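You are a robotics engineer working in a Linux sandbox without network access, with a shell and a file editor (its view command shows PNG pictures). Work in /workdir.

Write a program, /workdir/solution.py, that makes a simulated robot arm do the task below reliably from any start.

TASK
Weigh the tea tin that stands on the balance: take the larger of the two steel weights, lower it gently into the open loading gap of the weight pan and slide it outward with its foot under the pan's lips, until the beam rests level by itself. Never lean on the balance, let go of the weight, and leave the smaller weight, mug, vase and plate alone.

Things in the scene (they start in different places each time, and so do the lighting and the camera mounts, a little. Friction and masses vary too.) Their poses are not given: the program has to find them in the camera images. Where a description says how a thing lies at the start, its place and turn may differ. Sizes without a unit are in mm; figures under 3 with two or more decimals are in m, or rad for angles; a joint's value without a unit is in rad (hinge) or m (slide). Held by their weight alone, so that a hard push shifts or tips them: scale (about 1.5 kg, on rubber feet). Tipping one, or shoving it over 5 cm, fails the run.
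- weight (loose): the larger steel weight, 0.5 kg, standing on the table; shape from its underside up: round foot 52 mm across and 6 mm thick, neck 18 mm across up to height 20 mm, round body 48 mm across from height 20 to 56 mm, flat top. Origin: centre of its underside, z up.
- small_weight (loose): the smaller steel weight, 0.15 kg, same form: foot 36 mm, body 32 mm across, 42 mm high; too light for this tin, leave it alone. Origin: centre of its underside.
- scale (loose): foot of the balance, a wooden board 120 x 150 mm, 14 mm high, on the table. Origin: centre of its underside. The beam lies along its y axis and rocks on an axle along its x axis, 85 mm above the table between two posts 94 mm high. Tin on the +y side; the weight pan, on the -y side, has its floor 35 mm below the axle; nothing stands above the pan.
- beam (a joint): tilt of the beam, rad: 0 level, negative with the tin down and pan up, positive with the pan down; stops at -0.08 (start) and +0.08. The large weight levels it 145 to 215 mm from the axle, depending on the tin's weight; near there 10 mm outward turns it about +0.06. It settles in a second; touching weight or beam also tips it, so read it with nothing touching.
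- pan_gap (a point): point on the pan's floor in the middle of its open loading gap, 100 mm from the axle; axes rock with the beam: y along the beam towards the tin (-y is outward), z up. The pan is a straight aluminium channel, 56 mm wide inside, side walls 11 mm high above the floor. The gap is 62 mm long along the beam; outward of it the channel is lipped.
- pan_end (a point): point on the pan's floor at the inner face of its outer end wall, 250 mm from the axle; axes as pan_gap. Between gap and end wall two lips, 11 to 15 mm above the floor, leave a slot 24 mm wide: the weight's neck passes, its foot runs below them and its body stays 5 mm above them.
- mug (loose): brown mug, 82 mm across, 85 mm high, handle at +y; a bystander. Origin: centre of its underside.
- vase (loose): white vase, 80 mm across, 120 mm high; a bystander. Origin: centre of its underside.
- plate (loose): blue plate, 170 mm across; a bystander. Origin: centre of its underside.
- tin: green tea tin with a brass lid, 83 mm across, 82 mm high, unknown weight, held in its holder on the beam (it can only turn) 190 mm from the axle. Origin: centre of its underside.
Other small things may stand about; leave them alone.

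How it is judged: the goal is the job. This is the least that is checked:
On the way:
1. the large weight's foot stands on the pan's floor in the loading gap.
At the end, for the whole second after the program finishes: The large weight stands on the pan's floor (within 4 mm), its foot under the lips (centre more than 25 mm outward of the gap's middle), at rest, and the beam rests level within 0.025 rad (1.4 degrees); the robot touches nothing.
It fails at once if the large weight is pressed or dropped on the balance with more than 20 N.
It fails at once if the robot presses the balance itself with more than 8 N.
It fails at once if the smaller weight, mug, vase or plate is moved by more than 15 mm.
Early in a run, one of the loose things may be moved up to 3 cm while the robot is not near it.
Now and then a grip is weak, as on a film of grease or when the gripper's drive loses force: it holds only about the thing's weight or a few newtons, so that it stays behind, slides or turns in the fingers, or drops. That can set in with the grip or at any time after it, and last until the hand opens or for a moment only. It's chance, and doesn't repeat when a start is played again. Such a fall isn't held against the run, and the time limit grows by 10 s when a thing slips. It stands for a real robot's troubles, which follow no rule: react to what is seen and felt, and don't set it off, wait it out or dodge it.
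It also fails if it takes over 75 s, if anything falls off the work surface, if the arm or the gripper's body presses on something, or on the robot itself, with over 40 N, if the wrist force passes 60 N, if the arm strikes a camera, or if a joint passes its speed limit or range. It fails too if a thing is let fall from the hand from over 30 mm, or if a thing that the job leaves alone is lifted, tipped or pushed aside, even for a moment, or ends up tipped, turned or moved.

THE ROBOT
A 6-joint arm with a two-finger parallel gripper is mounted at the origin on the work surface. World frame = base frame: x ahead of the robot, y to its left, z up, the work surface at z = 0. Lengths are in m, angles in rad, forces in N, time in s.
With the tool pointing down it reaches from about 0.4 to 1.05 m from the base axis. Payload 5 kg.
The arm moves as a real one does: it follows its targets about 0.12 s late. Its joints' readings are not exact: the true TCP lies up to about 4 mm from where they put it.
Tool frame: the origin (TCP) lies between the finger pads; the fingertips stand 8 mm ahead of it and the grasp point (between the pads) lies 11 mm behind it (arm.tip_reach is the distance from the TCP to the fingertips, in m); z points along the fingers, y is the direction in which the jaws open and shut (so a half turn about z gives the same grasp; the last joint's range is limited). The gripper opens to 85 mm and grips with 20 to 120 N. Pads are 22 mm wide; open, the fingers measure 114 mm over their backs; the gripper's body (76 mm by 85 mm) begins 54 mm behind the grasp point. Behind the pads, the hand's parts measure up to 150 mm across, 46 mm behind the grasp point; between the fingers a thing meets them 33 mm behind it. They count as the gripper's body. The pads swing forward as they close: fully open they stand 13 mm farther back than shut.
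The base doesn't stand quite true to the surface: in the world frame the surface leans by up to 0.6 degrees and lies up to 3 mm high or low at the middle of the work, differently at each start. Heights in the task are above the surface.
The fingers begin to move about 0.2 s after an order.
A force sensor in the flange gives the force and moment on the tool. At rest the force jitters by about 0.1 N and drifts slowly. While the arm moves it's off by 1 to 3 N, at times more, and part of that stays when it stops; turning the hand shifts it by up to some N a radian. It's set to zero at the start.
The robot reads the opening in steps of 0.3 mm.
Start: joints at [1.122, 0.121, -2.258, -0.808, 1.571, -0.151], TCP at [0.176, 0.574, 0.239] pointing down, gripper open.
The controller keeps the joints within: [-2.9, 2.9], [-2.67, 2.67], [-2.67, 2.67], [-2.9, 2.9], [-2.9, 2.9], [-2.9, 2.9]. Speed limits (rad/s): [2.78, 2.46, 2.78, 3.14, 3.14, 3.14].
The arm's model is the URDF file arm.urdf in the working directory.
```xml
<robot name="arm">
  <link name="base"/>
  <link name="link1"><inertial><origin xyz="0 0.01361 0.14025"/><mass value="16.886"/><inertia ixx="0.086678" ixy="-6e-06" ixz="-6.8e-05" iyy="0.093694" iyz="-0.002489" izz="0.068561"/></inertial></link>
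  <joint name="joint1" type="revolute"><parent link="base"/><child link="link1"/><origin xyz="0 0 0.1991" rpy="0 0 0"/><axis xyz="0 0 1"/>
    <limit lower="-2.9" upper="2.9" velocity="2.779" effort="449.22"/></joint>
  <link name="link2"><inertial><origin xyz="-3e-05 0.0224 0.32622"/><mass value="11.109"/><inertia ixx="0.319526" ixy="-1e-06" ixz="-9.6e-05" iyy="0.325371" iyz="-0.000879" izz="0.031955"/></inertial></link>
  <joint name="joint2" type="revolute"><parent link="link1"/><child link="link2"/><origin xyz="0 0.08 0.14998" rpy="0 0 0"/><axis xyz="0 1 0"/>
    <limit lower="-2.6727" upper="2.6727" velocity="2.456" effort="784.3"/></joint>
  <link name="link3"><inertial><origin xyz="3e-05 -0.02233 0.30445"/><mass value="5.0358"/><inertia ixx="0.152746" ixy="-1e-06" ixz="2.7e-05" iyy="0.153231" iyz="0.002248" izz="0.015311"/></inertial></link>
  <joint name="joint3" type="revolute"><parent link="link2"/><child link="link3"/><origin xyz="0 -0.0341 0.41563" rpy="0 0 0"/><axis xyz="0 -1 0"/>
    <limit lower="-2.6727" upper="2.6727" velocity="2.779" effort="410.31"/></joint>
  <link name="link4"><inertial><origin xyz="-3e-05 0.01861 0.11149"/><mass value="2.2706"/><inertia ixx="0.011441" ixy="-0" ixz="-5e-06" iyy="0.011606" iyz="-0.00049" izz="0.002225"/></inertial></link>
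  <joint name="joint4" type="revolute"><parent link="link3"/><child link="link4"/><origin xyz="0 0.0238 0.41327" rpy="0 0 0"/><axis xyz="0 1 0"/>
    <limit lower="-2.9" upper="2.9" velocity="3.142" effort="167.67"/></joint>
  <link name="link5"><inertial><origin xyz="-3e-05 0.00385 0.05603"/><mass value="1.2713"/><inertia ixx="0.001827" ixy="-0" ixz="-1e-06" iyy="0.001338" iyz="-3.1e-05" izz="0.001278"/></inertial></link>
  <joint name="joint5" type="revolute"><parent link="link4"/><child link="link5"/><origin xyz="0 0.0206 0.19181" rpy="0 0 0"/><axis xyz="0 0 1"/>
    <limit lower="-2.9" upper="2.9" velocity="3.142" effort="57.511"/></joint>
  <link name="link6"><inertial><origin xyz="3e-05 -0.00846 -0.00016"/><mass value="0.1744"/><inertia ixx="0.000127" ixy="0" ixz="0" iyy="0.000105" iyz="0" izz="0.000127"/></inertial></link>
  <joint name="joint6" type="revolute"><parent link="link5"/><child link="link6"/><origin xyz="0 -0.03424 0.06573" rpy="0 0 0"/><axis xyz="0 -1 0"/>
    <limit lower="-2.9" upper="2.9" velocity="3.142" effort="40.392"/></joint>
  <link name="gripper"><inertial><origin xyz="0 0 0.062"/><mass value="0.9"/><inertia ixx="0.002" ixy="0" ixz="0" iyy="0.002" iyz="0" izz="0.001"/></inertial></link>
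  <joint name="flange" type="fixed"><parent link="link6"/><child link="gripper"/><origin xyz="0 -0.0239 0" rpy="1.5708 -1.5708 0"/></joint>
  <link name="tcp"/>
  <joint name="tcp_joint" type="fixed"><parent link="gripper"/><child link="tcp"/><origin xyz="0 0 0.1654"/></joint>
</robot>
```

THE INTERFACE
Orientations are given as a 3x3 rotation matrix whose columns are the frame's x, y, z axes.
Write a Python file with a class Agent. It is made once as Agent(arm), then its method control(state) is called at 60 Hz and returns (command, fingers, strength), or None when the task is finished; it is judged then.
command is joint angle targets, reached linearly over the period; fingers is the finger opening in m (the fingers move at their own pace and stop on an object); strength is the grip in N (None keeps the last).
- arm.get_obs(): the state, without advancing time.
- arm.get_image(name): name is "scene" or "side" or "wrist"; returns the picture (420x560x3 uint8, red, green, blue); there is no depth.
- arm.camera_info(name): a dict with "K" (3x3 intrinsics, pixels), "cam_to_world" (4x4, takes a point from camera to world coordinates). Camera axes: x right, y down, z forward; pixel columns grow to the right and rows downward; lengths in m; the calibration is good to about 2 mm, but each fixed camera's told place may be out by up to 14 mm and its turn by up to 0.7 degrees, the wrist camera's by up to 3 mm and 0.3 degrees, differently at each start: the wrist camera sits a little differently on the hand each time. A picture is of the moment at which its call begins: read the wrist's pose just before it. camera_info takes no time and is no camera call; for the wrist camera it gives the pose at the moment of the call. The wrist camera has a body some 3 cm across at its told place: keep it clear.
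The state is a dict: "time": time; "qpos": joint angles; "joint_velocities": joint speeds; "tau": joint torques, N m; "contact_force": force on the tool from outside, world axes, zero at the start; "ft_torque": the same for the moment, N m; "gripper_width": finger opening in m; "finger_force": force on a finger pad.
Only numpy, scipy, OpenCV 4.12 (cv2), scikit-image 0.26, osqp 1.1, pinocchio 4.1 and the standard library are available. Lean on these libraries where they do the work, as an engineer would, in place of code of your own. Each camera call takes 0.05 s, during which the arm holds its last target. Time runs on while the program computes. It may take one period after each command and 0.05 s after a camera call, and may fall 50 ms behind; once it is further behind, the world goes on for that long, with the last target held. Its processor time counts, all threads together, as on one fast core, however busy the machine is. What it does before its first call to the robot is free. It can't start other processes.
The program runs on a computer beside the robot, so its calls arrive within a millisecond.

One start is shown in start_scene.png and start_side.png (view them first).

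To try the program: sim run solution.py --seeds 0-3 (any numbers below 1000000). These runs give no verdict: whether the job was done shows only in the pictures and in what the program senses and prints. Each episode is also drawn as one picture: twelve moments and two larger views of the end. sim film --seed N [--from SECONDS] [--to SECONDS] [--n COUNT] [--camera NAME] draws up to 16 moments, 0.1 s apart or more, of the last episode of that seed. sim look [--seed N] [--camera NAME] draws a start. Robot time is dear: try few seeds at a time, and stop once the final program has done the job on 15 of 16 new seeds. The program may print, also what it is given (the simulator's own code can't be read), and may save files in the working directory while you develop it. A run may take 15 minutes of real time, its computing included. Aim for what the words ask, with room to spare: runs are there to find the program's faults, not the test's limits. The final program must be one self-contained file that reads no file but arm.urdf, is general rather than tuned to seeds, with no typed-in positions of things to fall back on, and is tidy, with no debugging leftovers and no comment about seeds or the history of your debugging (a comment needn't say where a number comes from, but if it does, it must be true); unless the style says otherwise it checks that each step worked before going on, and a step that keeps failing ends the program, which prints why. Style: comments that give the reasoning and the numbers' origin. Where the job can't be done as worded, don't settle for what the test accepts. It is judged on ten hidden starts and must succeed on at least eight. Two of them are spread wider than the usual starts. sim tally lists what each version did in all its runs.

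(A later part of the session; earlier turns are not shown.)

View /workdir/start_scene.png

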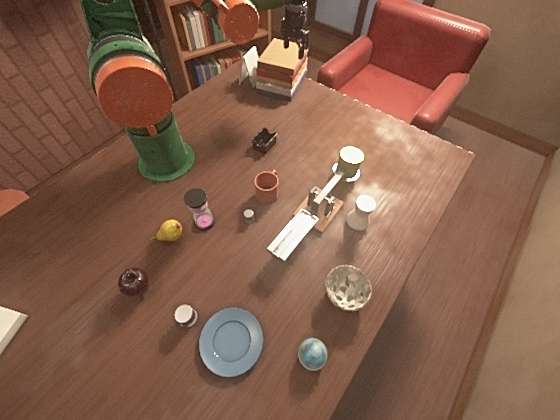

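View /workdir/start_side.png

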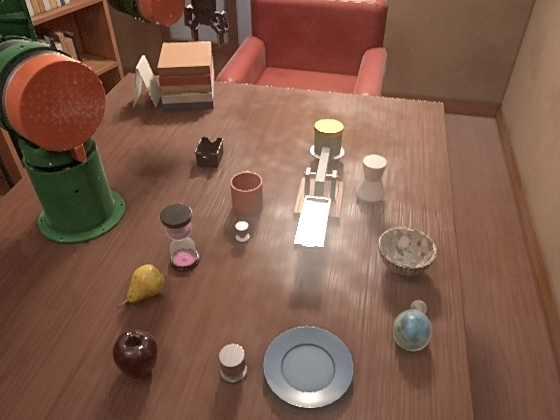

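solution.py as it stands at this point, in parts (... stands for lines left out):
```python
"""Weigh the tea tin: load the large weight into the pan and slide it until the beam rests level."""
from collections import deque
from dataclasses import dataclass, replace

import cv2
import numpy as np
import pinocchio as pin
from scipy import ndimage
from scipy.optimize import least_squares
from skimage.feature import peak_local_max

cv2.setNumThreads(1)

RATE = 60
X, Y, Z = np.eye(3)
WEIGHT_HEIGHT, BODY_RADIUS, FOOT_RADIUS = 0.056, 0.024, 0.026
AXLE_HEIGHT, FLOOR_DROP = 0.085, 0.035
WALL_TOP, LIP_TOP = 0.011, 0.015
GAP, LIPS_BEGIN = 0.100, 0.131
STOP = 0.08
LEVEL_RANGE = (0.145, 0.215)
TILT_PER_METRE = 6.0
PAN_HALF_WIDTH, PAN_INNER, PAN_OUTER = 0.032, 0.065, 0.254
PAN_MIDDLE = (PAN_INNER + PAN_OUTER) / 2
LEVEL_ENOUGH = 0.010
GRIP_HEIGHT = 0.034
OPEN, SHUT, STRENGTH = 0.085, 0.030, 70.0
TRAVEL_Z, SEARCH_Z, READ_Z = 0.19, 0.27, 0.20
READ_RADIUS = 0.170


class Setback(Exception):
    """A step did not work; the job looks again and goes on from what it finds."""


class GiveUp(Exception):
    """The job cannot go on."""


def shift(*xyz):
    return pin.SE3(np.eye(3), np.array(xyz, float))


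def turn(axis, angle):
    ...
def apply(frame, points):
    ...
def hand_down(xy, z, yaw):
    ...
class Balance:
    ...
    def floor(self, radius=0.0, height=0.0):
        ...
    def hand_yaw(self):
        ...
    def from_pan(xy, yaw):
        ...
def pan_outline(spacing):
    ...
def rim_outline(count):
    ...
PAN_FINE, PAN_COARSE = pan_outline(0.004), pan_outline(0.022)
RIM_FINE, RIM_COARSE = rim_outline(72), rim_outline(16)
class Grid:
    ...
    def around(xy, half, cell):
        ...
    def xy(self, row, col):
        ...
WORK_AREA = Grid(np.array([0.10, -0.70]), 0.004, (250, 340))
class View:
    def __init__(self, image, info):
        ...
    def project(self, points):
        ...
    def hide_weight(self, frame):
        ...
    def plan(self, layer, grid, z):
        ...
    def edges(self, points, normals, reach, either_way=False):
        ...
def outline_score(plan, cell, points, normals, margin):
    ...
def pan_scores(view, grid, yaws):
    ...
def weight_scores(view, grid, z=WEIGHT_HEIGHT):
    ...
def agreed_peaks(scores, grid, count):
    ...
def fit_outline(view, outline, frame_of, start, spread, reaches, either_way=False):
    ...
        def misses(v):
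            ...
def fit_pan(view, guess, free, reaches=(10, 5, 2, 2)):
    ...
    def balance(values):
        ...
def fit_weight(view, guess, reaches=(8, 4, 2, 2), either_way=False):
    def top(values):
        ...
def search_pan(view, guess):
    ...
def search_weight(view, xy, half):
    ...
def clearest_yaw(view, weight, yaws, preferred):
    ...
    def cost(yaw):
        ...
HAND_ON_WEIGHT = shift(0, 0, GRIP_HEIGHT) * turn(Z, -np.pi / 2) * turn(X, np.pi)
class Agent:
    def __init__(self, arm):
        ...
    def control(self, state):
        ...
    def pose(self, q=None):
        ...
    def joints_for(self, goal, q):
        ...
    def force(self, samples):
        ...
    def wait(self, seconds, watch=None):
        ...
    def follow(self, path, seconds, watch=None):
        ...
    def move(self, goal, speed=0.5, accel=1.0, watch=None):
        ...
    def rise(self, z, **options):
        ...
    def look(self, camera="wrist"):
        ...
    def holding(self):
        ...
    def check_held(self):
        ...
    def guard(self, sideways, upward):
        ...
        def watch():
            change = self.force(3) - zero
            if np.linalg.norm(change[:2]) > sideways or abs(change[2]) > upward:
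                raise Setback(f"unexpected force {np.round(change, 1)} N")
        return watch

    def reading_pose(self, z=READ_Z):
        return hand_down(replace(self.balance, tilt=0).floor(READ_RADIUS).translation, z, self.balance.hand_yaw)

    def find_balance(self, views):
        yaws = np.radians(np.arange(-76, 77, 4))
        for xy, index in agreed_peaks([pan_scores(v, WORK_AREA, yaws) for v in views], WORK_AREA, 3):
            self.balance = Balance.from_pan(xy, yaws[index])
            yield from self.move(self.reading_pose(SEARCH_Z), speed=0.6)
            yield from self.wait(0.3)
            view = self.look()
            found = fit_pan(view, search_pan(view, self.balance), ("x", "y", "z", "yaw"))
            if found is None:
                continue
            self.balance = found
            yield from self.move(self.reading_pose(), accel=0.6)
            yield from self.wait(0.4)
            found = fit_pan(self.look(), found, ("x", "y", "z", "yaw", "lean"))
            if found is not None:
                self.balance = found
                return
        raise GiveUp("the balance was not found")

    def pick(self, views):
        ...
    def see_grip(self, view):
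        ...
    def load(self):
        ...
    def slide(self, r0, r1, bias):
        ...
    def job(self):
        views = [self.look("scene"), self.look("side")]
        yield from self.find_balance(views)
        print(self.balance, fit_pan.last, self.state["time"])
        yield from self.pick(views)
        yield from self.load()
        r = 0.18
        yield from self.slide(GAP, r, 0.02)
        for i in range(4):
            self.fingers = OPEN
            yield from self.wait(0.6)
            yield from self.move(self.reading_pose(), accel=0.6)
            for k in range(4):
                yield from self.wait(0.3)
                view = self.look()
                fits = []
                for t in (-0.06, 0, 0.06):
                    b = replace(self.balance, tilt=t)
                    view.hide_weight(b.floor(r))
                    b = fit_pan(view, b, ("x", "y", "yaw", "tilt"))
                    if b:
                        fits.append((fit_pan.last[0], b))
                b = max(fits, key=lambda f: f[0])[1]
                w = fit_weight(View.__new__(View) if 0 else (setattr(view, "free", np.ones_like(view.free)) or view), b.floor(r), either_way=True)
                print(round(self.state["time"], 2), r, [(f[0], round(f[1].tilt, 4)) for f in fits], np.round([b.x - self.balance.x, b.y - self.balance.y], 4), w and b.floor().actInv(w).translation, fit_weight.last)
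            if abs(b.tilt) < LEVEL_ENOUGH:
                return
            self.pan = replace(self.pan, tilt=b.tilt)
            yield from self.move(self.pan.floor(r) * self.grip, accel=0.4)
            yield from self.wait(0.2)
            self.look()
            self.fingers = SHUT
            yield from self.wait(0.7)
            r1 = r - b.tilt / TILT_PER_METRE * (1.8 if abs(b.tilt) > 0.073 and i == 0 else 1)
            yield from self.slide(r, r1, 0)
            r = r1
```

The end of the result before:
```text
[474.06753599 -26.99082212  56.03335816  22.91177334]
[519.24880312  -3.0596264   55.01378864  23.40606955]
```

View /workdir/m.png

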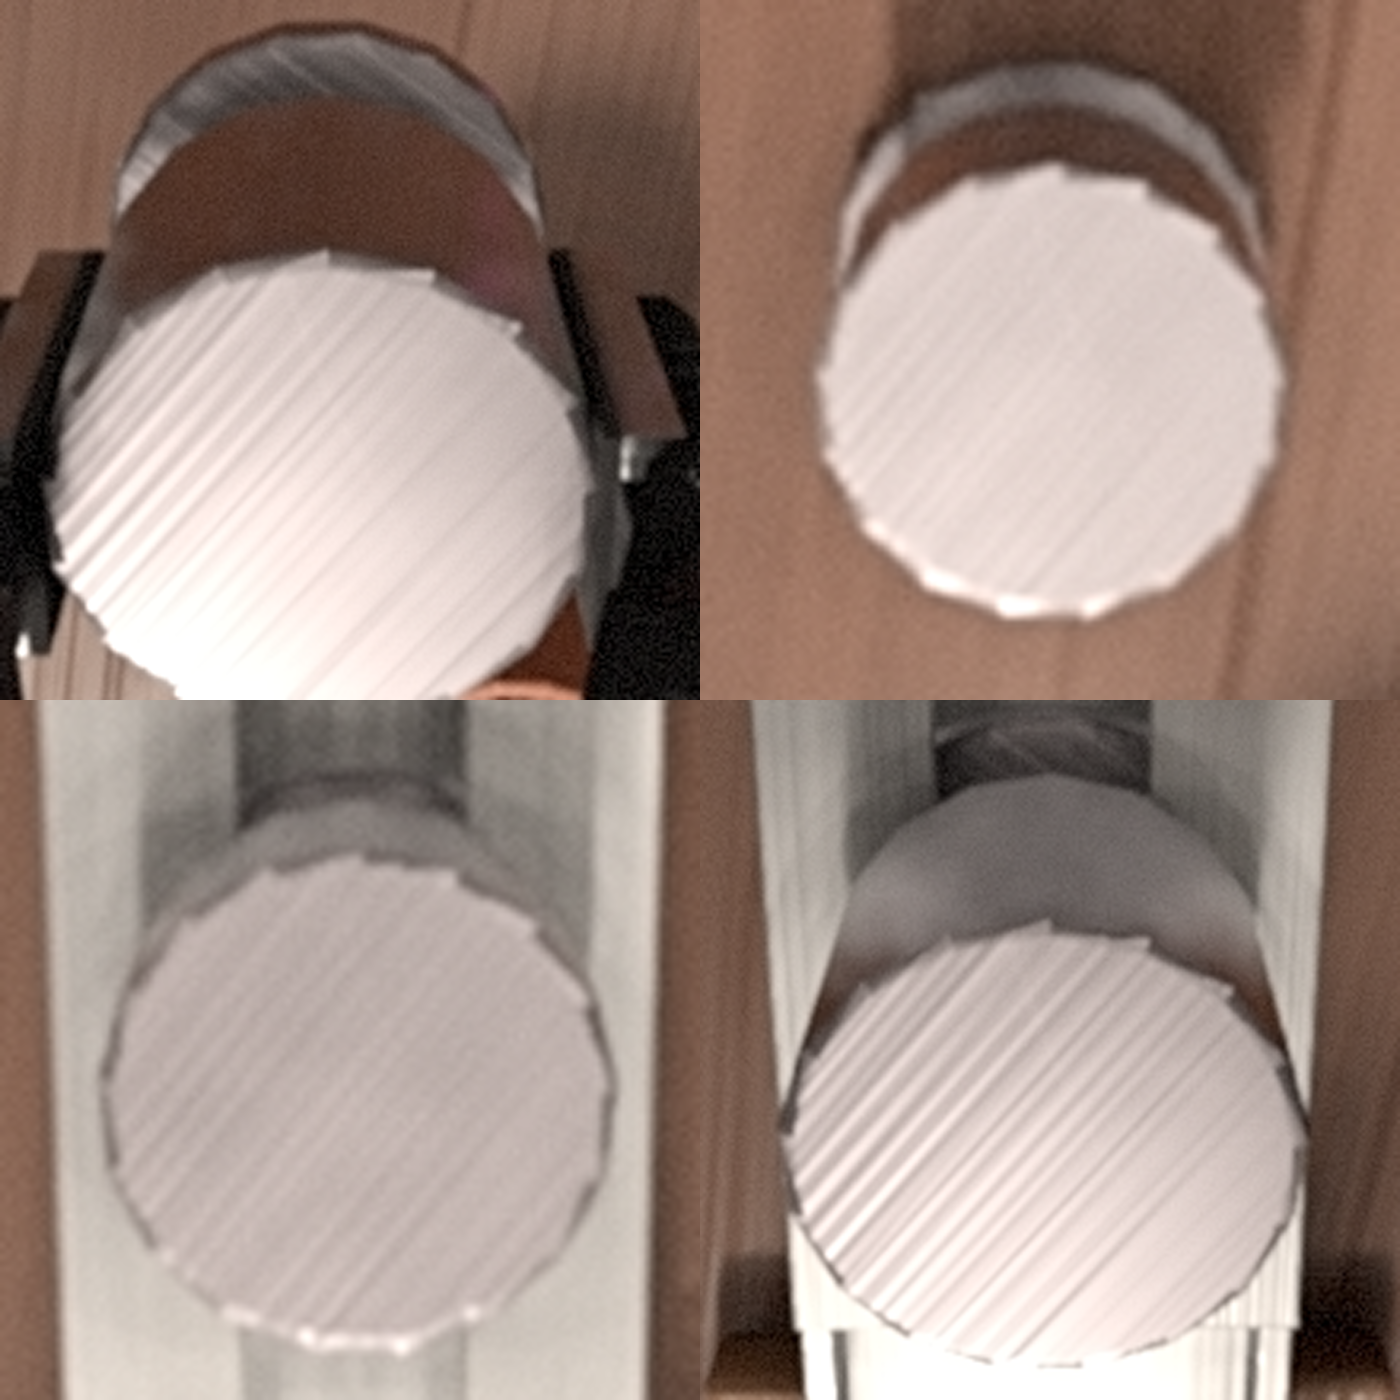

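```bash
cd /workdir; cat > solution.py <<'E'
"""Weigh the tea tin: load the large weight into the pan and slide it until the beam rests level.

The fixed cameras only say where to look. The loading gap leaves the foot 2 mm on each side, less
than the errors of the arm (4 mm) and of the wrist camera's mount (3 mm), so pan and weight are both
measured with the wrist camera from close by, where those errors cancel. The pan's floor is found by
touch. The beam is read with the hand lifted clear, and the weight is moved on until it reads level.

Units are m, rad, N and s. A "radius" on the pan is a distance outward from the axle.
"""
from collections import deque
from dataclasses import dataclass, replace

import cv2
import numpy as np
import pinocchio as pin
from scipy import ndimage
from scipy.optimize import least_squares
from skimage.feature import peak_local_max

cv2.setNumThreads(1)  # all threads' time is charged, so more of them gain nothing

X, Y, Z = np.eye(3)

# From the task description.
RATE = 60
WEIGHT_HEIGHT, BODY_RADIUS, FOOT_RADIUS = 0.056, 0.024, 0.026
AXLE_HEIGHT, FLOOR_DROP = 0.085, 0.035
WALL_TOP, LIP_TOP = 0.011, 0.015       # above the pan's floor
GAP, LIPS_BEGIN, END_WALL = 0.100, 0.131, 0.250
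STOP = 0.08
NEAREST_LEVEL = 0.145                  # the lightest tin is balanced here
TILT_PER_METRE = 6.0
OPEN = 0.085

# Measured in wrist pictures: the pan's walls are 4 mm thick, and a chamfer takes 1 mm off the weight's top.
PAN_HALF_WIDTH, PAN_INNER, PAN_OUTER = 0.032, 0.065, 0.254
PAN_MIDDLE = (PAN_INNER + PAN_OUTER) / 2
TOP_RADIUS = 0.023

# The beam can be read within 13 mm of the level point (stop / tilt per metre). Trials begin 12 mm beyond
# the nearest level point and step out by twice that, so the pan never comes down on its lower stop,
# where it could not give way to the hand.
FIRST_TRIAL, BLIND_STEP = NEAREST_LEVEL + 0.012, 0.024
LEVEL_ENOUGH = 0.010    # of the 0.025 allowed; the rest covers reading error and the table's lean

# TCP above the weight's underside. The pads then cover 26 mm of the body, the fingertips stay 15 mm above
# the lips, and the weight can rise the 16 mm to the beam's stop without meeting the palm.
GRIP_HEIGHT = 0.034
SHUT = 0.035            # well under the body's 48 mm, so an empty hand shows in the opening
SOFT, FIRM = 20.0, 50.0
# The foot goes in with its outer edge 1 mm below its inner one. It then meets the floor 126 mm from the axle
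# rather than 74 mm, and the heaviest tin (1.05 N m) pushes back with 8 N rather than 14 N.
TOE_DOWN = 0.02

# TCP heights.
SEARCH_Z = 0.27         # the wrist camera sees 15 cm all round a point below the hand
TRAVEL_Z = 0.20         # a held weight clears the tallest things about (some 15 cm); the whole pan is in view
CLOSE_Z = 0.165         # last look before going down
READ_RADIUS = 0.170     # puts the camera, 80 mm ahead of the TCP, over the pan's outer end

MAX_SETBACKS, MAX_ROUNDS = 5, 12


class Setback(Exception):
    """A step did not work; the job looks again and goes on from what it finds."""


class GiveUp(Exception):
    """The job cannot go on."""


# ---------------------------------------------------------------- geometry

def shift(*xyz):
    return pin.SE3(np.eye(3), np.array(xyz, float))


def turn(axis, angle):
    return pin.SE3(pin.exp3(axis * angle), np.zeros(3))


def apply(frame, points):
    return points @ frame.rotation.T + frame.translation


def hand_down(xy, z, yaw):
    """Tool pointing down, with its x axis (the camera's side) at the given yaw."""
    return shift(*xy[:2], z) * turn(Z, yaw) * turn(X, np.pi)


def nominal_grip(jaw_offset):
    """The tool in the weight's frame: camera towards -y (outward on the pan), jaws along x."""
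    return hand_down((0, 0), GRIP_HEIGHT, -np.pi / 2) * shift(0, -jaw_offset, 0)


@dataclass(frozen=True)
class Balance:
    """The axle's place, the foot's yaw and its lean along the beam, and the beam's tilt."""
    x: float
    y: float
    z: float
    yaw: float
    lean: float = 0.0
    tilt: float = -STOP

    @staticmethod
    def from_pan(xy, yaw):
        return Balance(xy[0] - PAN_MIDDLE * np.sin(yaw), xy[1] + PAN_MIDDLE * np.cos(yaw), AXLE_HEIGHT, yaw)

    def floor(self, radius=0.0, height=0.0):
        """A frame on the pan's centre line, at a height above its floor; it rocks with the beam."""
        return (shift(self.x, self.y, self.z) * turn(Z, self.yaw) * turn(X, self.lean + self.tilt)
                * shift(0, -radius, height - FLOOR_DROP))

    @property
    def hand_yaw(self):
        """Jaws across the beam, so that they centre the weight in the direction with least room."""
        return self.yaw - np.pi / 2

    def overhead(self, z):
        return hand_down(replace(self, tilt=0).floor(READ_RADIUS).translation, z, self.hand_yaw)


def pan_outline(spacing):
    """Points and outward normals on the outer edge of the pan's top.

    Edges inside the pan are left out, as they vanish in glare. The short ends are sampled twice as densely.
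    """
    w = PAN_HALF_WIDTH
    lines = [((-0.028, -PAN_INNER, WALL_TOP), (0.028, -PAN_INNER, WALL_TOP), Y)]
    for s in (-1, 1):
        lines += [((s * w, -LIPS_BEGIN - 0.006, LIP_TOP), (s * w, 0.005 - PAN_OUTER, LIP_TOP), s * X),
                  ((s * w, -PAN_INNER - 0.005, WALL_TOP), (s * w, 0.010 - LIPS_BEGIN, WALL_TOP), s * X),
                  ((s * 0.014, -PAN_OUTER, LIP_TOP), (s * 0.029, -PAN_OUTER, LIP_TOP), -Y)]
    points, normals = [], []
    for a, b, normal in lines:
        count = max(2, round(np.linalg.norm(np.subtract(a, b)) / (spacing if normal[0] else spacing / 2)))
        points += list(np.linspace(a, b, count))
        normals += [normal] * count
    return np.array(points), np.array(normals)


def top_outline(count):
    """Points and outward normals on the rim of the weight's top, in the weight's frame."""
    angles = np.arange(count) * 2 * np.pi / count
    normals = np.c_[np.cos(angles), np.sin(angles), np.zeros(count)]
    return TOP_RADIUS * normals + WEIGHT_HEIGHT * Z, normals


PAN_FINE, PAN_COARSE = pan_outline(0.004), pan_outline(0.022)
TOP_FINE, TOP_COARSE = top_outline(72), top_outline(16)


@dataclass(frozen=True)
class Grid:
    """Cells of a plan view: columns run along world x, rows along world y."""
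    corner: np.ndarray
    cell: float
    size: tuple

    @staticmethod
    def around(xy, half, cell):
        n = round(half / cell)
        return Grid(np.asarray(xy[:2]) - cell * n, cell, (2 * n + 1, 2 * n + 1))

    def xy(self, row, col):
        return self.corner + self.cell * np.stack([col, row], -1)


WORK_AREA = Grid(np.array([0.10, -0.70]), 0.004, (250, 340))  # what the arm reaches ahead of it


# ---------------------------------------------------------------- seeing

class View:
    """One picture with its camera's pose."""

    def __init__(self, image, info):
        self.K = np.asarray(info["K"])
        self.camera = pin.SE3(np.asarray(info["cam_to_world"], float))
        self.rgb = cv2.GaussianBlur(image.astype(np.float32), (0, 0), 0.7)
        red, _, self.blue = cv2.split(self.rgb)
        # Blue over red is about 0.6 on the wood and near 1 on metal, in bright light or dim; dark things are cut.
        self.metal = (np.clip(((self.blue + 10) / (red + 10) - 0.6) / 0.35, 0, 1)
                      * np.clip((self.blue - 50) / 60, 0, 1))
        self.usable = np.ones(image.shape[:2], np.uint8)

    def project(self, points):
        rays = apply(self.camera.inverse(), points) @ self.K.T
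        return rays[:, :2] / rays[:, 2:]

    def hide_weight(self, weight):
        """Ignore from now on the pixels that the weight covers."""
        ring = TOP_COARSE[1] * (FOOT_RADIUS + 0.002)
        pixels = self.project(apply(weight, np.vstack([ring, ring + WEIGHT_HEIGHT * Z])))
        cv2.fillConvexPoly(self.usable, cv2.convexHull(np.rint(pixels).astype(np.int32)), 0)

    def plan(self, layer, grid, z):
        """A layer of the picture as seen from above, true for things at height z; NaN where unseen."""
        cells = np.array([[grid.cell, 0, grid.corner[0]], [0, grid.cell, grid.corner[1]], [0, 0, z], [0, 0, 1]])
        homography = self.K @ self.camera.inverse().homogeneous[:3] @ cells
        return cv2.warpPerspective(np.where(self.usable, layer, np.nan).astype(np.float32), homography, grid.size,
                                   flags=cv2.INTER_LINEAR | cv2.WARP_INVERSE_MAP, borderValue=np.nan)

    def edges(self, points, normals, reach):
        """The steepest bright-to-dark step within `reach` pixels outward or inward of each outline point.

        Returns the steps' pixels, the search directions, and which points are in view and show a step.
        """
        pixels = self.project(points)
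        along = self.project(points + 1e-3 * np.cross(normals, Z)) - pixels
        across = along[:, ::-1] * [1, -1] / np.linalg.norm(along, axis=1, keepdims=True)
        across *= np.sign(np.sum((self.project(points + 1e-3 * normals) - pixels) * across, 1, keepdims=True))
        steps = np.arange(-reach - 1, reach + 1.1, 0.25)
        samples = (pixels[:, None] + steps[:, None] * across[:, None]).astype(np.float32)
        profile = cv2.remap(self.blue, samples, None, cv2.INTER_CUBIC)
        seen = cv2.remap(self.usable, samples, None, cv2.INTER_NEAREST).all(1)
        drop = profile[:, :-8] - profile[:, 8:]  # over 2 pixels
        found = pixels + steps[4:-4][drop.argmax(1)][:, None] * across
        return found, across, seen, seen & (drop.max(1) > 8)  # 8 grey levels stand clear of the noise


def outline_score(plan, cell, points, normals, margin):
    """For each cell, the share of an outline centred there with metal inside and none outside (1 at best)."""
    inner, outer = (np.rint((points + s * margin * normals)[:, :2] / cell).astype(int) for s in (-1, 1))
    pad = max(np.abs(inner).max(), np.abs(outer).max())
    rows, cols = plan.shape
    padded = np.pad(plan, pad, constant_values=np.nan)
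    score = np.zeros_like(plan)
    enough = 0.4  # contrast is capped, so that a few glaring edges cannot outvote a whole outline
    for (a, b), (c, d) in zip(inner + pad, outer + pad):
        contrast = padded[b:b + rows, a:a + cols] - padded[d:d + rows, c:c + cols]
        score += np.clip(cv2.patchNaNs(contrast, 0), -enough, enough)
    return score / (enough * len(points))


def pan_scores(view, grid, yaws):
    """Scores by yaw and by the place of the pan's middle."""
    z = Balance(0, 0, AXLE_HEIGHT, 0).floor(PAN_MIDDLE, LIP_TOP).translation[2]
    plan = view.plan(view.metal, grid, z)
    points, normals = PAN_COARSE[0] + PAN_MIDDLE * Y, PAN_COARSE[1]
    return np.array([outline_score(plan, grid.cell, apply(turn(Z, yaw), points), apply(turn(Z, yaw), normals), 0.008)
                     for yaw in yaws])


def weight_scores(view, grid, base=0.0):
    """Scores by the place of a large weight standing at height `base`; the small one's top is too narrow."""
    return outline_score(view.plan(view.metal, grid, base + WEIGHT_HEIGHT), grid.cell, *TOP_COARSE, 0.005)


def agreed_places(scores, count):
    """The best places within reach in the fixed cameras' (yaw, row, column) scores, each with its yaw's index.

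    Each camera may be out by some 16 mm at the table, so its scores are spread that far before they are
    summed; a little of the unspread score keeps the peaks sharp.
    """
    width = 2 * round(0.016 / WORK_AREA.cell) + 1
    total = sum(ndimage.maximum_filter(s, (3, width, width)) + 0.1 * s for s in scores)
    distance = np.linalg.norm(WORK_AREA.xy(*np.indices(total.shape[1:])), axis=-1)
    best = total.max(0) * (distance > 0.33) * (distance < 1.0)
    return [(WORK_AREA.xy(row, col), total[:, row, col].argmax())
            for row, col in peak_local_max(best, width, num_peaks=count)]


def fit_outline(view, outline, frame_of, start, spread, reaches, tolerance):
    """Fit the values that place an outline to the picture's edges, searching less far in each round.

    A weak pull towards `start`, scaled by `spread`, holds the values that the picture leaves open.
    Returns the values, the points that end within `tolerance` pixels of an edge, and the points in view.
    """
    points, normals = outline
    values = start = np.array(start, float)
    for reach in reaches:
        frame = frame_of(values)
        found, across, seen, good = view.edges(apply(frame, points), normals @ frame.rotation.T, reach)

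        def misses(v):
            return np.sum((found - view.project(apply(frame_of(v), points))) * across, 1)

        values = least_squares(lambda v: np.r_[misses(v)[good], 0.3 * (v - start) / spread], values,
                               loss="cauchy", f_scale=reach / 5, x_scale=spread, max_nfev=12).x
    return values, good & (np.abs(misses(values)) < tolerance), seen


def fit_pan(view, guess, free):
    """The balance with the named values fitted, or None unless every side in view lies on an edge."""
    spreads = dict(x=0.01, y=0.01, z=0.01, yaw=0.05, lean=0.01, tilt=0.1)

    def balance(values):
        return replace(guess, **dict(zip(free, values)))

    values, hit, seen = fit_outline(view, PAN_FINE, lambda v: balance(v).floor(), [getattr(guess, n) for n in free],
                                    np.array([spreads[n] for n in free]), (10, 5, 2, 2), 1.2)
    for side in (X, -X, Y, -Y):
        part = seen & (PAN_FINE[1] @ side > 0.5)
        if part.sum() >= 6 and hit[part].mean() < 0.4:
            return None
    return balance(values) if hit.sum() >= 25 else None


def find_pan(view, guess, free):
    """Like fit_pan, for a balance that may stand some centimetres and degrees from the guess."""
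    yaws = guess.yaw + np.radians(np.arange(-24, 25, 2))
    grid = Grid.around(guess.floor(PAN_MIDDLE).translation, 0.20, 0.003)
    scores = pan_scores(view, grid, yaws)
    index, row, col = np.unravel_index(scores.argmax(), scores.shape)
    rough = Balance.from_pan(grid.xy(row, col), yaws[index])
    return fit_pan(view, replace(guess, x=rough.x, y=rough.y, yaw=rough.yaw), free)


def fit_weight(view, guesses):
    """The weight's frame from its top's rim (best fit of those begun at the guesses), or None.

    The distance comes from the top's apparent size and is good to about 1.5 percent.
    """
    best, most = None, 0
    for guess in guesses:
        mm = 1e-3 * view.K[0, 0] / view.camera.actInv(guess.act(WEIGHT_HEIGHT * Z))[2]  # pixels in a millimetre
        # The rim is drawn as a polygon, which strays by half a millimetre from the circle.
        values, hit, seen = fit_outline(view, TOP_FINE, lambda v: pin.SE3(guess.rotation, v), guess.translation,
                                        np.full(3, 0.01), mm * np.array([5, 2.5, 1.5, 1.5]), max(1.0, 0.6 * mm))
        if hit.sum() > max(most, 24, 0.5 * seen.sum()):
            best, most = pin.SE3(guess.rotation, values), hit.sum()
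    return best


def find_weight(view, xy, half, base):
    """The large weight standing within `half` of xy and about `base` high, or None.

    The fit takes any disc for the large top, so a disc of another size or height comes out far from `base`.
    """
    grid = Grid.around(xy, half + 0.03, 0.002)
    for row, col in peak_local_max(weight_scores(view, grid, base), 10, threshold_abs=0.3, num_peaks=3):
        weight = fit_weight(view, [shift(*grid.xy(row, col), base)])
        if weight is not None and abs(weight.translation[2] - base) < 0.022:
            return weight
    return None


def find_weight_on_pan(view, pan, radii):
    """The weight's frame if it is in or on the pan near one of the radii, or None.

    Metal on metal leaves only the rim's dark chamfer to go by, so the fit itself does the searching.
    """
    weight = fit_weight(view, [pan.floor(radius, LIP_TOP / 2) for radius in radii])
    if weight is None or not -0.010 < pan.floor().actInv(weight).translation[2] < 2 * LIP_TOP:
        return None
    return weight


def clearest_yaw(view, weight, yaws, preferred):
    """The hand's yaw that puts the open fingers over the least that is not bare table."""
    chroma = np.log((view.rgb[..., 1:] + 10) / (view.rgb[..., :1] + 10))
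    unlike = np.linalg.norm(chroma - np.median(chroma[::4, ::4], (0, 1)), axis=2)  # the median is the table
    view.hide_weight(weight)
    grid = Grid.around(weight.translation, 0.11, 0.004)
    clutter = np.nan_to_num(view.plan(np.clip(unlike / 0.12 - 1, 0, 1), grid, WEIGHT_HEIGHT))
    offsets = grid.xy(*np.indices(clutter.shape)) - weight.translation[:2]

    def cost(yaw):
        # The fingers' backs reach 57 mm along the jaws and 11 mm aside; the cost fades some 35 mm beyond them.
        aside, along = np.moveaxis(np.abs(offsets @ turn(Z, yaw).rotation[:2, :2]), -1, 0)
        near = np.clip((0.095 - along) / 0.035, 0, 1) * np.clip((0.045 - aside) / 0.030, 0, 1)
        return np.sum(near * clutter) / near.sum() + 0.01 * abs(yaw - preferred)

    return min(yaws, key=cost)


# ---------------------------------------------------------------- acting

class Agent:
    """The job is a generator that yields once in every control period."""

    def __init__(self, arm):
        self.model = pin.buildModelFromUrdf("arm.urdf")
        self.data = self.model.createData()
        self.tcp = self.model.getFrameId("tcp")
        self.arm = arm
        self.state = arm.get_obs()
        self.target = np.array(self.state["qpos"])
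        self.fingers, self.strength = OPEN, SOFT
        self.forces = deque(maxlen=12)
        self.balance = None         # as seen from overhead
        self.jaw_offset = 0.0       # where the camera sees the jaws' middle, along the tool's y
        self.grip = None            # the tool in the held weight's frame
        self.steps = self.job()

    def control(self, state):
        self.state = state
        self.forces.append(np.array(state["contact_force"]))
        try:
            next(self.steps)
        except StopIteration:
            return None
        except GiveUp as reason:
            print(f"Giving up: {reason}.")
            return None
        return self.target, self.fingers, self.strength

    # -- sensing

    def pose(self, q):
        pin.framesForwardKinematics(self.model, self.data, np.asarray(q))
        return self.data.oMf[self.tcp].copy()

    def hand(self):
        return self.pose(self.arm.get_obs()["qpos"])

    def look(self, camera="wrist"):
        info = self.arm.camera_info(camera)
        return View(self.arm.get_image(camera), info)

    def force(self, samples):
        return np.mean(list(self.forces)[-samples:], axis=0)

    def holding(self):
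        return abs(self.state["gripper_width"] - 2 * BODY_RADIUS) < 0.005

    def check_held(self):
        if not self.holding():
            raise Setback("the weight is not between the fingers")

    def guard(self, limit):
        """A watch that objects to a change of force from now on, and to losing a weight that is held now.

        Only changes mean anything: the sensor's zero wanders by a few newtons with every large move.
        """
        zero, held = self.force(12), self.holding()

        def watch():
            if held:
                self.check_held()
            change = self.force(3) - zero
            if np.linalg.norm(change) > limit:
                raise Setback(f"unexpected force {np.round(change, 1)} N")
        return watch

    # -- moving

    def joints_for(self, goal):
        q = self.target
        for _ in range(30):
            error = pin.log6(self.pose(q).actInv(goal)).vector
            if np.abs(error).max() < 1e-6:
                return q
            q = q + np.linalg.solve(pin.computeFrameJacobian(self.model, self.data, q, self.tcp), error)
        raise GiveUp("a pose is out of the arm's reach")

    def wait(self, seconds):
        for _ in range(round(seconds * RATE)):
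            yield

    def follow(self, path, seconds, watch=None):
        """Run along path(0..1) with minimum jerk. The watch may end it by returning True or by raising."""
        count = round(seconds * RATE)
        try:
            for u in np.arange(1, count + 1) / count:
                self.target = self.joints_for(path(u ** 3 * (10 - 15 * u + 6 * u * u)))
                yield
                if watch and watch():
                    return
        except Setback:
            # The target leads the arm by 0.12 s; take that lead back, or the arm would go on pushing.
            for self.target in np.linspace(self.target, self.state["qpos"], 7)[1:]:
                yield
            raise

    def move(self, goal, accel, speed=0.5, watch=None, sink_late=False):
        """Move in a straight line or, with sink_late, keep the height for most of the way.

        The arm strays from the line by roughly 6 mm for each m/s^2, so fine moves ask for little acceleration.
        """
        start = self.pose(self.target)
        line = goal.translation - start.translation
        spin = pin.log3(goal.rotation @ start.rotation.T)
        length = np.linalg.norm(line)
        # A minimum-jerk move peaks at 1.875 L/T and 5.77 L/T^2. Turning at 2 rad/s leaves the wrist a third to spare.
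        seconds = max(0.3, 1.875 * length / speed, np.sqrt(5.77 * length / accel), 1.875 * np.linalg.norm(spin) / 2)

        def path(u):
            return pin.SE3(pin.exp3(u * spin) @ start.rotation,
                           start.translation + line * [u, u, u ** 3 if sink_late else u])
        yield from self.follow(path, seconds, watch)

    def rise(self, z, accel, watch=None):
        pose = self.pose(self.target)
        if pose.translation[2] < z - 0.001:
            yield from self.move(shift(0, 0, z - pose.translation[2]) * pose, accel, watch=watch)

    def look_from(self, pose, accel):
        """Go to a viewpoint and take a picture once the arm has caught up."""
        yield from self.move(pose, accel)
        yield from self.wait(0.3)
        return self.look()

    def close_fingers(self):
        """Close slowly and softly at first: the pads swing forward, and at full pace they knock the weight down."""
        self.fingers, self.strength = 0.058, SOFT
        yield from self.wait(0.15)
        for self.fingers in np.linspace(0.058, 0.044, round(0.5 * RATE)):
            yield
        self.fingers, self.strength = SHUT, FIRM
        yield from self.wait(0.4)
        self.check_held()

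    def let_go(self):
        self.fingers = OPEN
        yield from self.wait(0.5)
        for _ in range(2 * RATE):
            if self.state["gripper_width"] > OPEN - 0.008:
                return
            yield
        raise GiveUp("the hand does not open")

    # -- the steps of the job

    def find_balance(self, views):
        """Measure the empty balance. Its beam lies on the upper stop, which makes this the datum for the tilt."""
        yaws = np.radians(np.arange(-84, 85, 4))  # the outline is the same both ways round; the tin is towards +y
        for xy, index in agreed_places([pan_scores(view, WORK_AREA, yaws) for view in views], 4):
            pan = Balance.from_pan(xy, yaws[index])
            yield from self.rise(SEARCH_Z - 0.04, 1.0)
            view = yield from self.look_from(pan.overhead(SEARCH_Z), 1.0)
            pan = find_pan(view, pan, ("x", "y", "z", "yaw"))
            if pan is None:
                continue
            view = yield from self.look_from(pan.overhead(TRAVEL_Z), 0.6)
            self.balance = find_pan(view, pan, ("x", "y", "z", "yaw", "lean"))
            if self.balance is not None:
                return
        raise GiveUp("the balance was not found")

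    def weight_places(self, views):
        return [xy for xy, _ in agreed_places([weight_scores(view, WORK_AREA)[None] for view in views], 5)]

    def search_table(self, places):
        """Look at the places in turn, then wherever the fixed cameras now suggest. Returns the pose for gripping."""
        for fresh in (False, True):
            if fresh:
                places = self.weight_places([self.look("scene"), self.look("side")])
            for xy in places:
                view = yield from self.look_from(hand_down(xy, SEARCH_Z, self.balance.hand_yaw), 1.0)
                weight = find_weight(view, xy, 0.12, 0.0)
                if weight is None:
                    continue
                xy = weight.translation[:2]
                # The last joint stands at about the bearing less the yaw; its range is 2.9.
                yaws = self.balance.hand_yaw + np.radians(np.arange(-165, 166, 15))
                yaws = yaws[np.abs(np.arctan2(xy[1], xy[0]) - yaws) < 2.6]
                yaw = clearest_yaw(view, weight, yaws, self.balance.hand_yaw)
                view = yield from self.look_from(hand_down(xy, CLOSE_Z, yaw), 0.6)
                weight = find_weight(view, xy, 0.04, weight.translation[2])
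                if weight is not None:
                    return weight * turn(Z, yaw + np.pi / 2)
                yield from self.rise(SEARCH_Z, 1.0)
        raise GiveUp("the large weight was not found standing anywhere")

    def pick(self, weight):
        self.grip = nominal_grip(self.jaw_offset)
        yield from self.move(weight * self.grip, 0.4, watch=self.guard(9))
        yield from self.wait(0.1)
        yield from self.close_fingers()
        yield from self.move(shift(0, 0, 0.010) * self.pose(self.target), 0.2, watch=self.check_held)
        yield from self.rise(TRAVEL_Z, 0.5, watch=self.check_held)

    def look_at_load(self):
        """A picture with the held weight masked out; it also updates the grip, as the weight may have slid."""
        self.check_held()
        hand, view = self.hand(), self.look()
        expected = hand * self.grip.inverse()
        weight = fit_weight(view, [expected * shift(0, 0, -slid) for slid in (0, 0.010, 0.020)])
        if weight is None:
            raise Setback("the weight cannot be made out in the hand")
        self.grip = weight.actInv(hand)
        self.jaw_offset = hand.actInv(weight).translation[1]
        view.hide_weight(weight)
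        return view

    def bring_to_pan(self):
        """Stop where the pan's outer end is in view, in case the balance has been moved since it was measured."""
        yield from self.move(self.balance.overhead(CLOSE_Z), 0.5, speed=0.3, watch=self.check_held, sink_late=True)
        yield from self.wait(0.25)
        view, pan, free = self.look_at_load(), replace(self.balance, tilt=-STOP), ("x", "y", "yaw")
        pan = fit_pan(view, pan, free) or find_pan(view, pan, free)
        if pan is None:
            raise Setback("the pan is not where it was")
        self.balance = pan

    def seat(self):
        """Lower the foot through the gap until it stands on the floor. Returns the balance as seen from close by."""
        def over_gap(pan, height):
            return pan.floor(GAP, height) * turn(X, TOE_DOWN) * self.grip

        yield from self.move(over_gap(self.balance, LIP_TOP + 0.012), 0.4, watch=self.guard(8))
        yield from self.wait(0.4)
        pan = fit_pan(self.look_at_load(), self.balance, ("x", "y", "z"))
        if pan is None:
            raise Setback("the pan cannot be made out below the weight")
        yield from self.move(over_gap(pan, LIP_TOP + 0.004), 0.1, watch=self.guard(5))

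        # The pan gives way only once the push outweighs the tin, 5.6 N or more; the noise here is under 1 N.
        zero, guard = self.force(12), self.guard(12)

        def touching():
            guard()
            return (self.force(3) - zero)[2] > 3

        top, bottom = LIP_TOP + 0.004, -0.009
        yield from self.follow(lambda u: over_gap(pan, top + u * (bottom - top)), 2.2, touching)
        if not touching():
            raise Setback("the pan's floor was not felt")
        height = pan.floor().actInv(self.hand() * self.grip.inverse()).translation[2]
        if height > 0.6 * WALL_TOP:
            raise Setback(f"the foot met something {1e3 * height:.0f} mm above the floor")
        self.grip = shift(0, 0, height) * self.grip  # touch knows the height better than the camera
        # Just off its stop, the beam keeps the floor against the foot whatever the arm's small errors.
        pan = replace(pan, tilt=-0.05)
        yield from self.move(over_gap(pan, 0), 0.06, watch=guard)
        yield from self.wait(0.4)
        return pan

    def load(self):
        """Seat the held weight. It must not be let go in the air, so failures are retried from above."""
        for _ in range(3):
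            try:
                yield from self.bring_to_pan()
                return (yield from self.seat())
            except Setback as setback:
                if not self.holding():
                    raise
                print(f"Loading again: {setback}.")
                yield from self.rise(CLOSE_Z, 0.3, watch=self.check_held)
        raise GiveUp("the weight could not be lowered into the gap")

    def grip_in_pan(self, radius):
        """Take hold of the weight in the channel. Returns the balance as seen from close by."""
        self.grip = nominal_grip(self.jaw_offset)
        yield from self.move(self.balance.floor(radius) * self.grip, 0.5, watch=self.guard(6))
        yield from self.wait(0.3)
        # Closing off centre would squeeze the foot against a wall, so centre the jaws on the pan first.
        view = self.look()
        view.hide_weight(self.balance.floor(radius))
        pan = fit_pan(view, self.balance, ("x", "y", "z"))
        if pan is None:
            raise Setback("the pan cannot be made out beside the weight")
        yield from self.move(pan.floor(radius) * self.grip, 0.1)
        yield from self.close_fingers()
        return pan

    def slide(self, pan, start, end, toe_down=0.0):
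        """Slide the weight along the floor while letting the beam come level, so that it swings little on release."""
        def path(u):
            rocked = replace(pan, tilt=(1 - u) * pan.tilt)
            return rocked.floor(start + u * (end - start)) * turn(X, (1 - u) * toe_down) * self.grip

        length = np.linalg.norm(path(1).translation - path(0).translation)
        # Sliding friction is 2 to 4 N; 9 N means a jam, and is well short of shifting the balance.
        yield from self.follow(path, max(0.8, np.sqrt(5.77 * length / 0.1)), self.guard(9))
        yield from self.wait(0.2)

    def read_beam(self, expected):
        """Read the resting beam into self.balance, and return the weight's frame if it is seen on the pan.

        `expected` is the radius at which the weight was left, if that is known.
        """
        yield from self.move(self.balance.overhead(TRAVEL_Z), 0.6)
        last, free = None, ("x", "y", "yaw", "tilt")
        for _ in range(10):
            yield from self.wait(0.25)
            view, guess = self.look(), replace(self.balance, tilt=0)
            pan = fit_pan(view, guess, free) or find_pan(view, guess, free)
            if pan and last and abs(pan.tilt - last.tilt) < 0.003:  # readings of a still beam scatter by 0.001
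                self.balance = pan
                weight = find_weight_on_pan(view, pan, [expected]) if expected else None
                return weight or find_weight_on_pan(view, pan, np.arange(GAP - 0.02, END_WALL, 0.008))
            last = pan
        raise GiveUp("the beam cannot be read, or does not come to rest")

    def radius_in_channel(self, weight):
        """How far out the weight stands on the pan's floor; None if it sits on the walls or the lips."""
        across, along, height = self.balance.floor().actInv(weight).translation
        return -along if abs(across) < 0.005 and height < LIP_TOP / 2 else None

    def next_radius(self, radius):
        tilt = self.balance.tilt
        step = -np.sign(tilt) * BLIND_STEP if abs(tilt) > STOP - 0.006 else -tilt / TILT_PER_METRE
        if radius < LIPS_BEGIN:
            return FIRST_TRIAL
        return float(np.clip(radius + step, LIPS_BEGIN + 0.005, END_WALL - FOOT_RADIUS - 0.003))

    def job(self):
        views = [self.look("scene"), self.look("side")]
        yield from self.find_balance(views)
        places = self.weight_places(views)
        radius = None       # where the weight stands in the channel, once it does
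        perched = None      # its frame, if it has fallen on top of the pan
        setbacks = 0
        for _ in range(MAX_ROUNDS):
            try:
                if radius is None:
                    yield from self.pick(perched or (yield from self.search_table(places)))
                    pan = yield from self.load()
                    goal = FIRST_TRIAL
                    yield from self.slide(pan, GAP, goal, TOE_DOWN)
                else:
                    goal = self.next_radius(radius)
                    pan = yield from self.grip_in_pan(radius)
                    yield from self.slide(pan, radius, goal)
            except Setback as setback:
                print(f"Setback at {self.state['time']:.1f} s: {setback}.")
                setbacks += 1
                if setbacks > MAX_SETBACKS:
                    raise GiveUp(f"too many setbacks, the last being that {setback}") from None
                goal, places = None, [self.hand().translation[:2]]
            yield from self.let_go()
            if goal is None:
                yield from self.rise(TRAVEL_Z, 0.6)

            weight = yield from self.read_beam(goal)
            # Should glare hide the weight, a slide that went through still says where it is.
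            radius = goal if weight is None else self.radius_in_channel(weight) or goal
            perched = weight if radius is None else None
            if radius is not None:
                print(f"Weight {1e3 * radius:.1f} mm from the axle, beam at {self.balance.tilt:+.4f} rad.")
                if radius > LIPS_BEGIN and abs(self.balance.tilt) < LEVEL_ENOUGH:
                    print("The beam rests level.")
                    return
        raise GiveUp("the beam does not come level")
E
cat >> dev/tail.py <<'E'
_fo=fit_outline; _last=[0,0]
def fit_outline(*a):
    v,h,s=_fo(*a); _last[:]=[int(h.sum()),int(s.sum())]; return v,h,s
def _wrap(name,fmt):
    f=getattr(_A,name)
    def g(s,*a,**k):
        r=yield from f(s,*a,**k); print('   %.1f %s'%(s.state['time'],name),fmt(s,r),_last); return r
    setattr(_A,name,g)
_b=lambda b:np.array([b.x,b.y,b.z,b.yaw,b.lean,b.tilt])
_wrap('find_balance',lambda s,r:_b(s.balance))
_wrap('search_table',lambda s,r:(r.translation,round(float(pin.log3(r.rotation)[2]-s.balance.yaw),2)))
_wrap('bring_to_pan',lambda s,r:(_b(s.balance),s.grip.inverse().translation))
_wrap('seat',lambda s,r:(_b(r),s.grip.inverse().translation))
_wrap('read_beam',lambda s,r:(_b(s.balance),r and s.balance.floor().actInv(r).translation))
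E
cat solution.py dev/tail.py > dev/rec.py; sim run dev/rec.py --seeds 0-3
```

```text
seed 0: stopped at 8.64 s: the force at the wrist passed 60 N (8.64 s, 0.17 s of it while the program computed)
  peaks (forces smoothed over 0.04 s; joint_speed as a share of its limit): {'wrist_N': 64.45, 'joint_speed': 0.53}
  printed:
       4.7 find_balance [ 0.5931  0.0695  0.0892 -0.1449  0.0044 -0.08  ] [126, 126]
       7.4 search_table (array([ 0.4146, -0.1052,  0.0047]), 0.0) [65, 72]
seed 1: ran (35.72 s, 0.18 s of it while the program computed)
  peaks (forces smoothed over 0.04 s; joint_speed as a share of its limit): {'wrist_N': 13.05, 'joint_speed': 0.44}
  printed:
       4.3 find_balance [ 0.4707  0.1772  0.085   0.3236 -0.0047 -0.08  ] [122, 126]
       7.2 search_table (array([ 0.4301, -0.1967,  0.002 ]), -0.79) [71, 72]
       13.5 bring_to_pan (array([ 0.4704,  0.1771,  0.085 ,  0.324 , -0.0047, -0.08  ]), array([ 0.0008, -0.0026,  0.0333])) [58, 58]
       17.9 seat (array([ 0.4697,  0.1768,  0.0848,  0.324 , -0.0047, -0.05  ]), array([ 0.0008, -0.0027,  0.0346])) [45, 45]
       22.0 read_beam (array([ 0.4706,  0.1771,  0.085 ,  0.324 , -0.0047, -0.0779]), array([ 0.0002, -0.1553, -0.0024])) [64, 72]
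    Weight 155.3 mm from the axle, beam at -0.0779 rad.
       28.4 read_beam (array([ 0.4706,  0.1772,  0.085 ,  0.323 , -0.0047, -0.0207]), array([ 0.0003, -0.1789, -0.0049])) [56, 72]
    Weight 178.9 mm from the axle, beam at -0.0207 rad.
       34.4 read_beam (array([ 0.4707,  0.1773,  0.085 ,  0.3225, -0.0047, -0.0011]), array([ 0.0001, -0.1822, -0.0049])) [56, 72]
    Weight 182.2 mm from the axle, beam at -0.0011 rad.
    The beam rests level.
    data/run_7e453.pkl
seed 2: ran (36.17 s, 0.23 s of it while the program computed)
  peaks (forces smoothed over 0.04 s; joint_speed as a share of its limit): {'wrist_N': 12.74, 'joint_speed': 0.64}
  printed:
       4.6 find_balance [ 0.4624  0.1928  0.0858 -0.1083  0.0153 -0.08  ] [125, 126]
       7.6 search_table (array([ 0.5178, -0.0056,  0.0012]), 1.57) [70, 72]
       13.7 bring_to_pan (array([ 0.4623,  0.1929,  0.0858, -0.1087,  0.0153, -0.08  ]), array([-0.0032, -0.0002,  0.0388])) [63, 67]
       18.2 seat (array([ 0.4619,  0.193 ,  0.0857, -0.1087,  0.0153, -0.05  ]), array([-0.0037, -0.0002,  0.0374])) [47, 47]
       22.3 read_beam (array([ 0.4651,  0.1912,  0.0858, -0.0431,  0.0153, -0.0804]), array([ 0.0028, -0.1549, -0.0063])) [55, 72]
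    Weight 154.9 mm from the axle, beam at -0.0804 rad.
       28.8 read_beam (array([ 0.4651,  0.1912,  0.0858, -0.0439,  0.0153,  0.0162]), array([-0.0002, -0.1797, -0.0073])) [54, 72]
    Weight 179.7 mm from the axle, beam at +0.0162 rad.
       34.8 read_beam (array([ 0.4652,  0.1912,  0.0858, -0.044 ,  0.0153,  0.0024]), array([ 0.0005, -0.1764, -0.0076])) [54, 72]
    Weight 176.4 mm from the axle, beam at +0.0024 rad.
    The beam rests level.
    data/run_6bdf0.pkl
seed 3: ran (36.25 s, 0.45 s of it while the program computed)
  peaks (forces smoothed over 0.04 s; joint_speed as a share of its limit): {'wrist_N': 14.81, 'joint_speed': 0.44}
  printed:
       4.7 find_balance [ 0.6327  0.1491  0.0857  0.1365  0.0096 -0.08  ] [126, 126]
       7.4 search_table (array([ 0.4719, -0.0276, -0.0009]), -0.0) [62, 72]
       13.6 bring_to_pan (array([ 0.6326,  0.149 ,  0.0857,  0.1364,  0.0096, -0.08  ]), array([-0.0017, -0.0004,  0.0366])) [59, 59]
       18.0 seat (array([ 0.6319,  0.1489,  0.085 ,  0.1364,  0.0096, -0.05  ]), array([-0.0018, -0.0005,  0.0355])) [44, 44]
       22.2 read_beam (array([ 0.6325,  0.1489,  0.0857,  0.1373,  0.0096, -0.0811]), None) [15, 72]
    Weight 157.0 mm from the axle, beam at -0.0811 rad.
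       28.9 read_beam (array([0.6327, 0.1488, 0.0857, 0.1373, 0.0096, 0.0181]), array([-0.0005, -0.1798, -0.0076])) [56, 72]
    Weight 179.8 mm from the axle, beam at +0.0181 rad.
       34.9 read_beam (array([0.6327, 0.1489, 0.0857, 0.1371, 0.0096, 0.0009]), array([ 0.0001, -0.1763, -0.0082])) [54, 72]
    Weight 176.3 mm from the axle, beam at +0.0009 rad.
    The beam rests level.
    data/run_cc416.pkl
seed 0 drawn, picture: /workdir/pics/film_11_0.png
seed 1 drawn, picture: /workdir/pics/film_11_1.png
seed 2 drawn, picture: /workdir/pics/film_11_2.png
seed 3 drawn, picture: /workdir/pics/film_11_3.png
4 run
```

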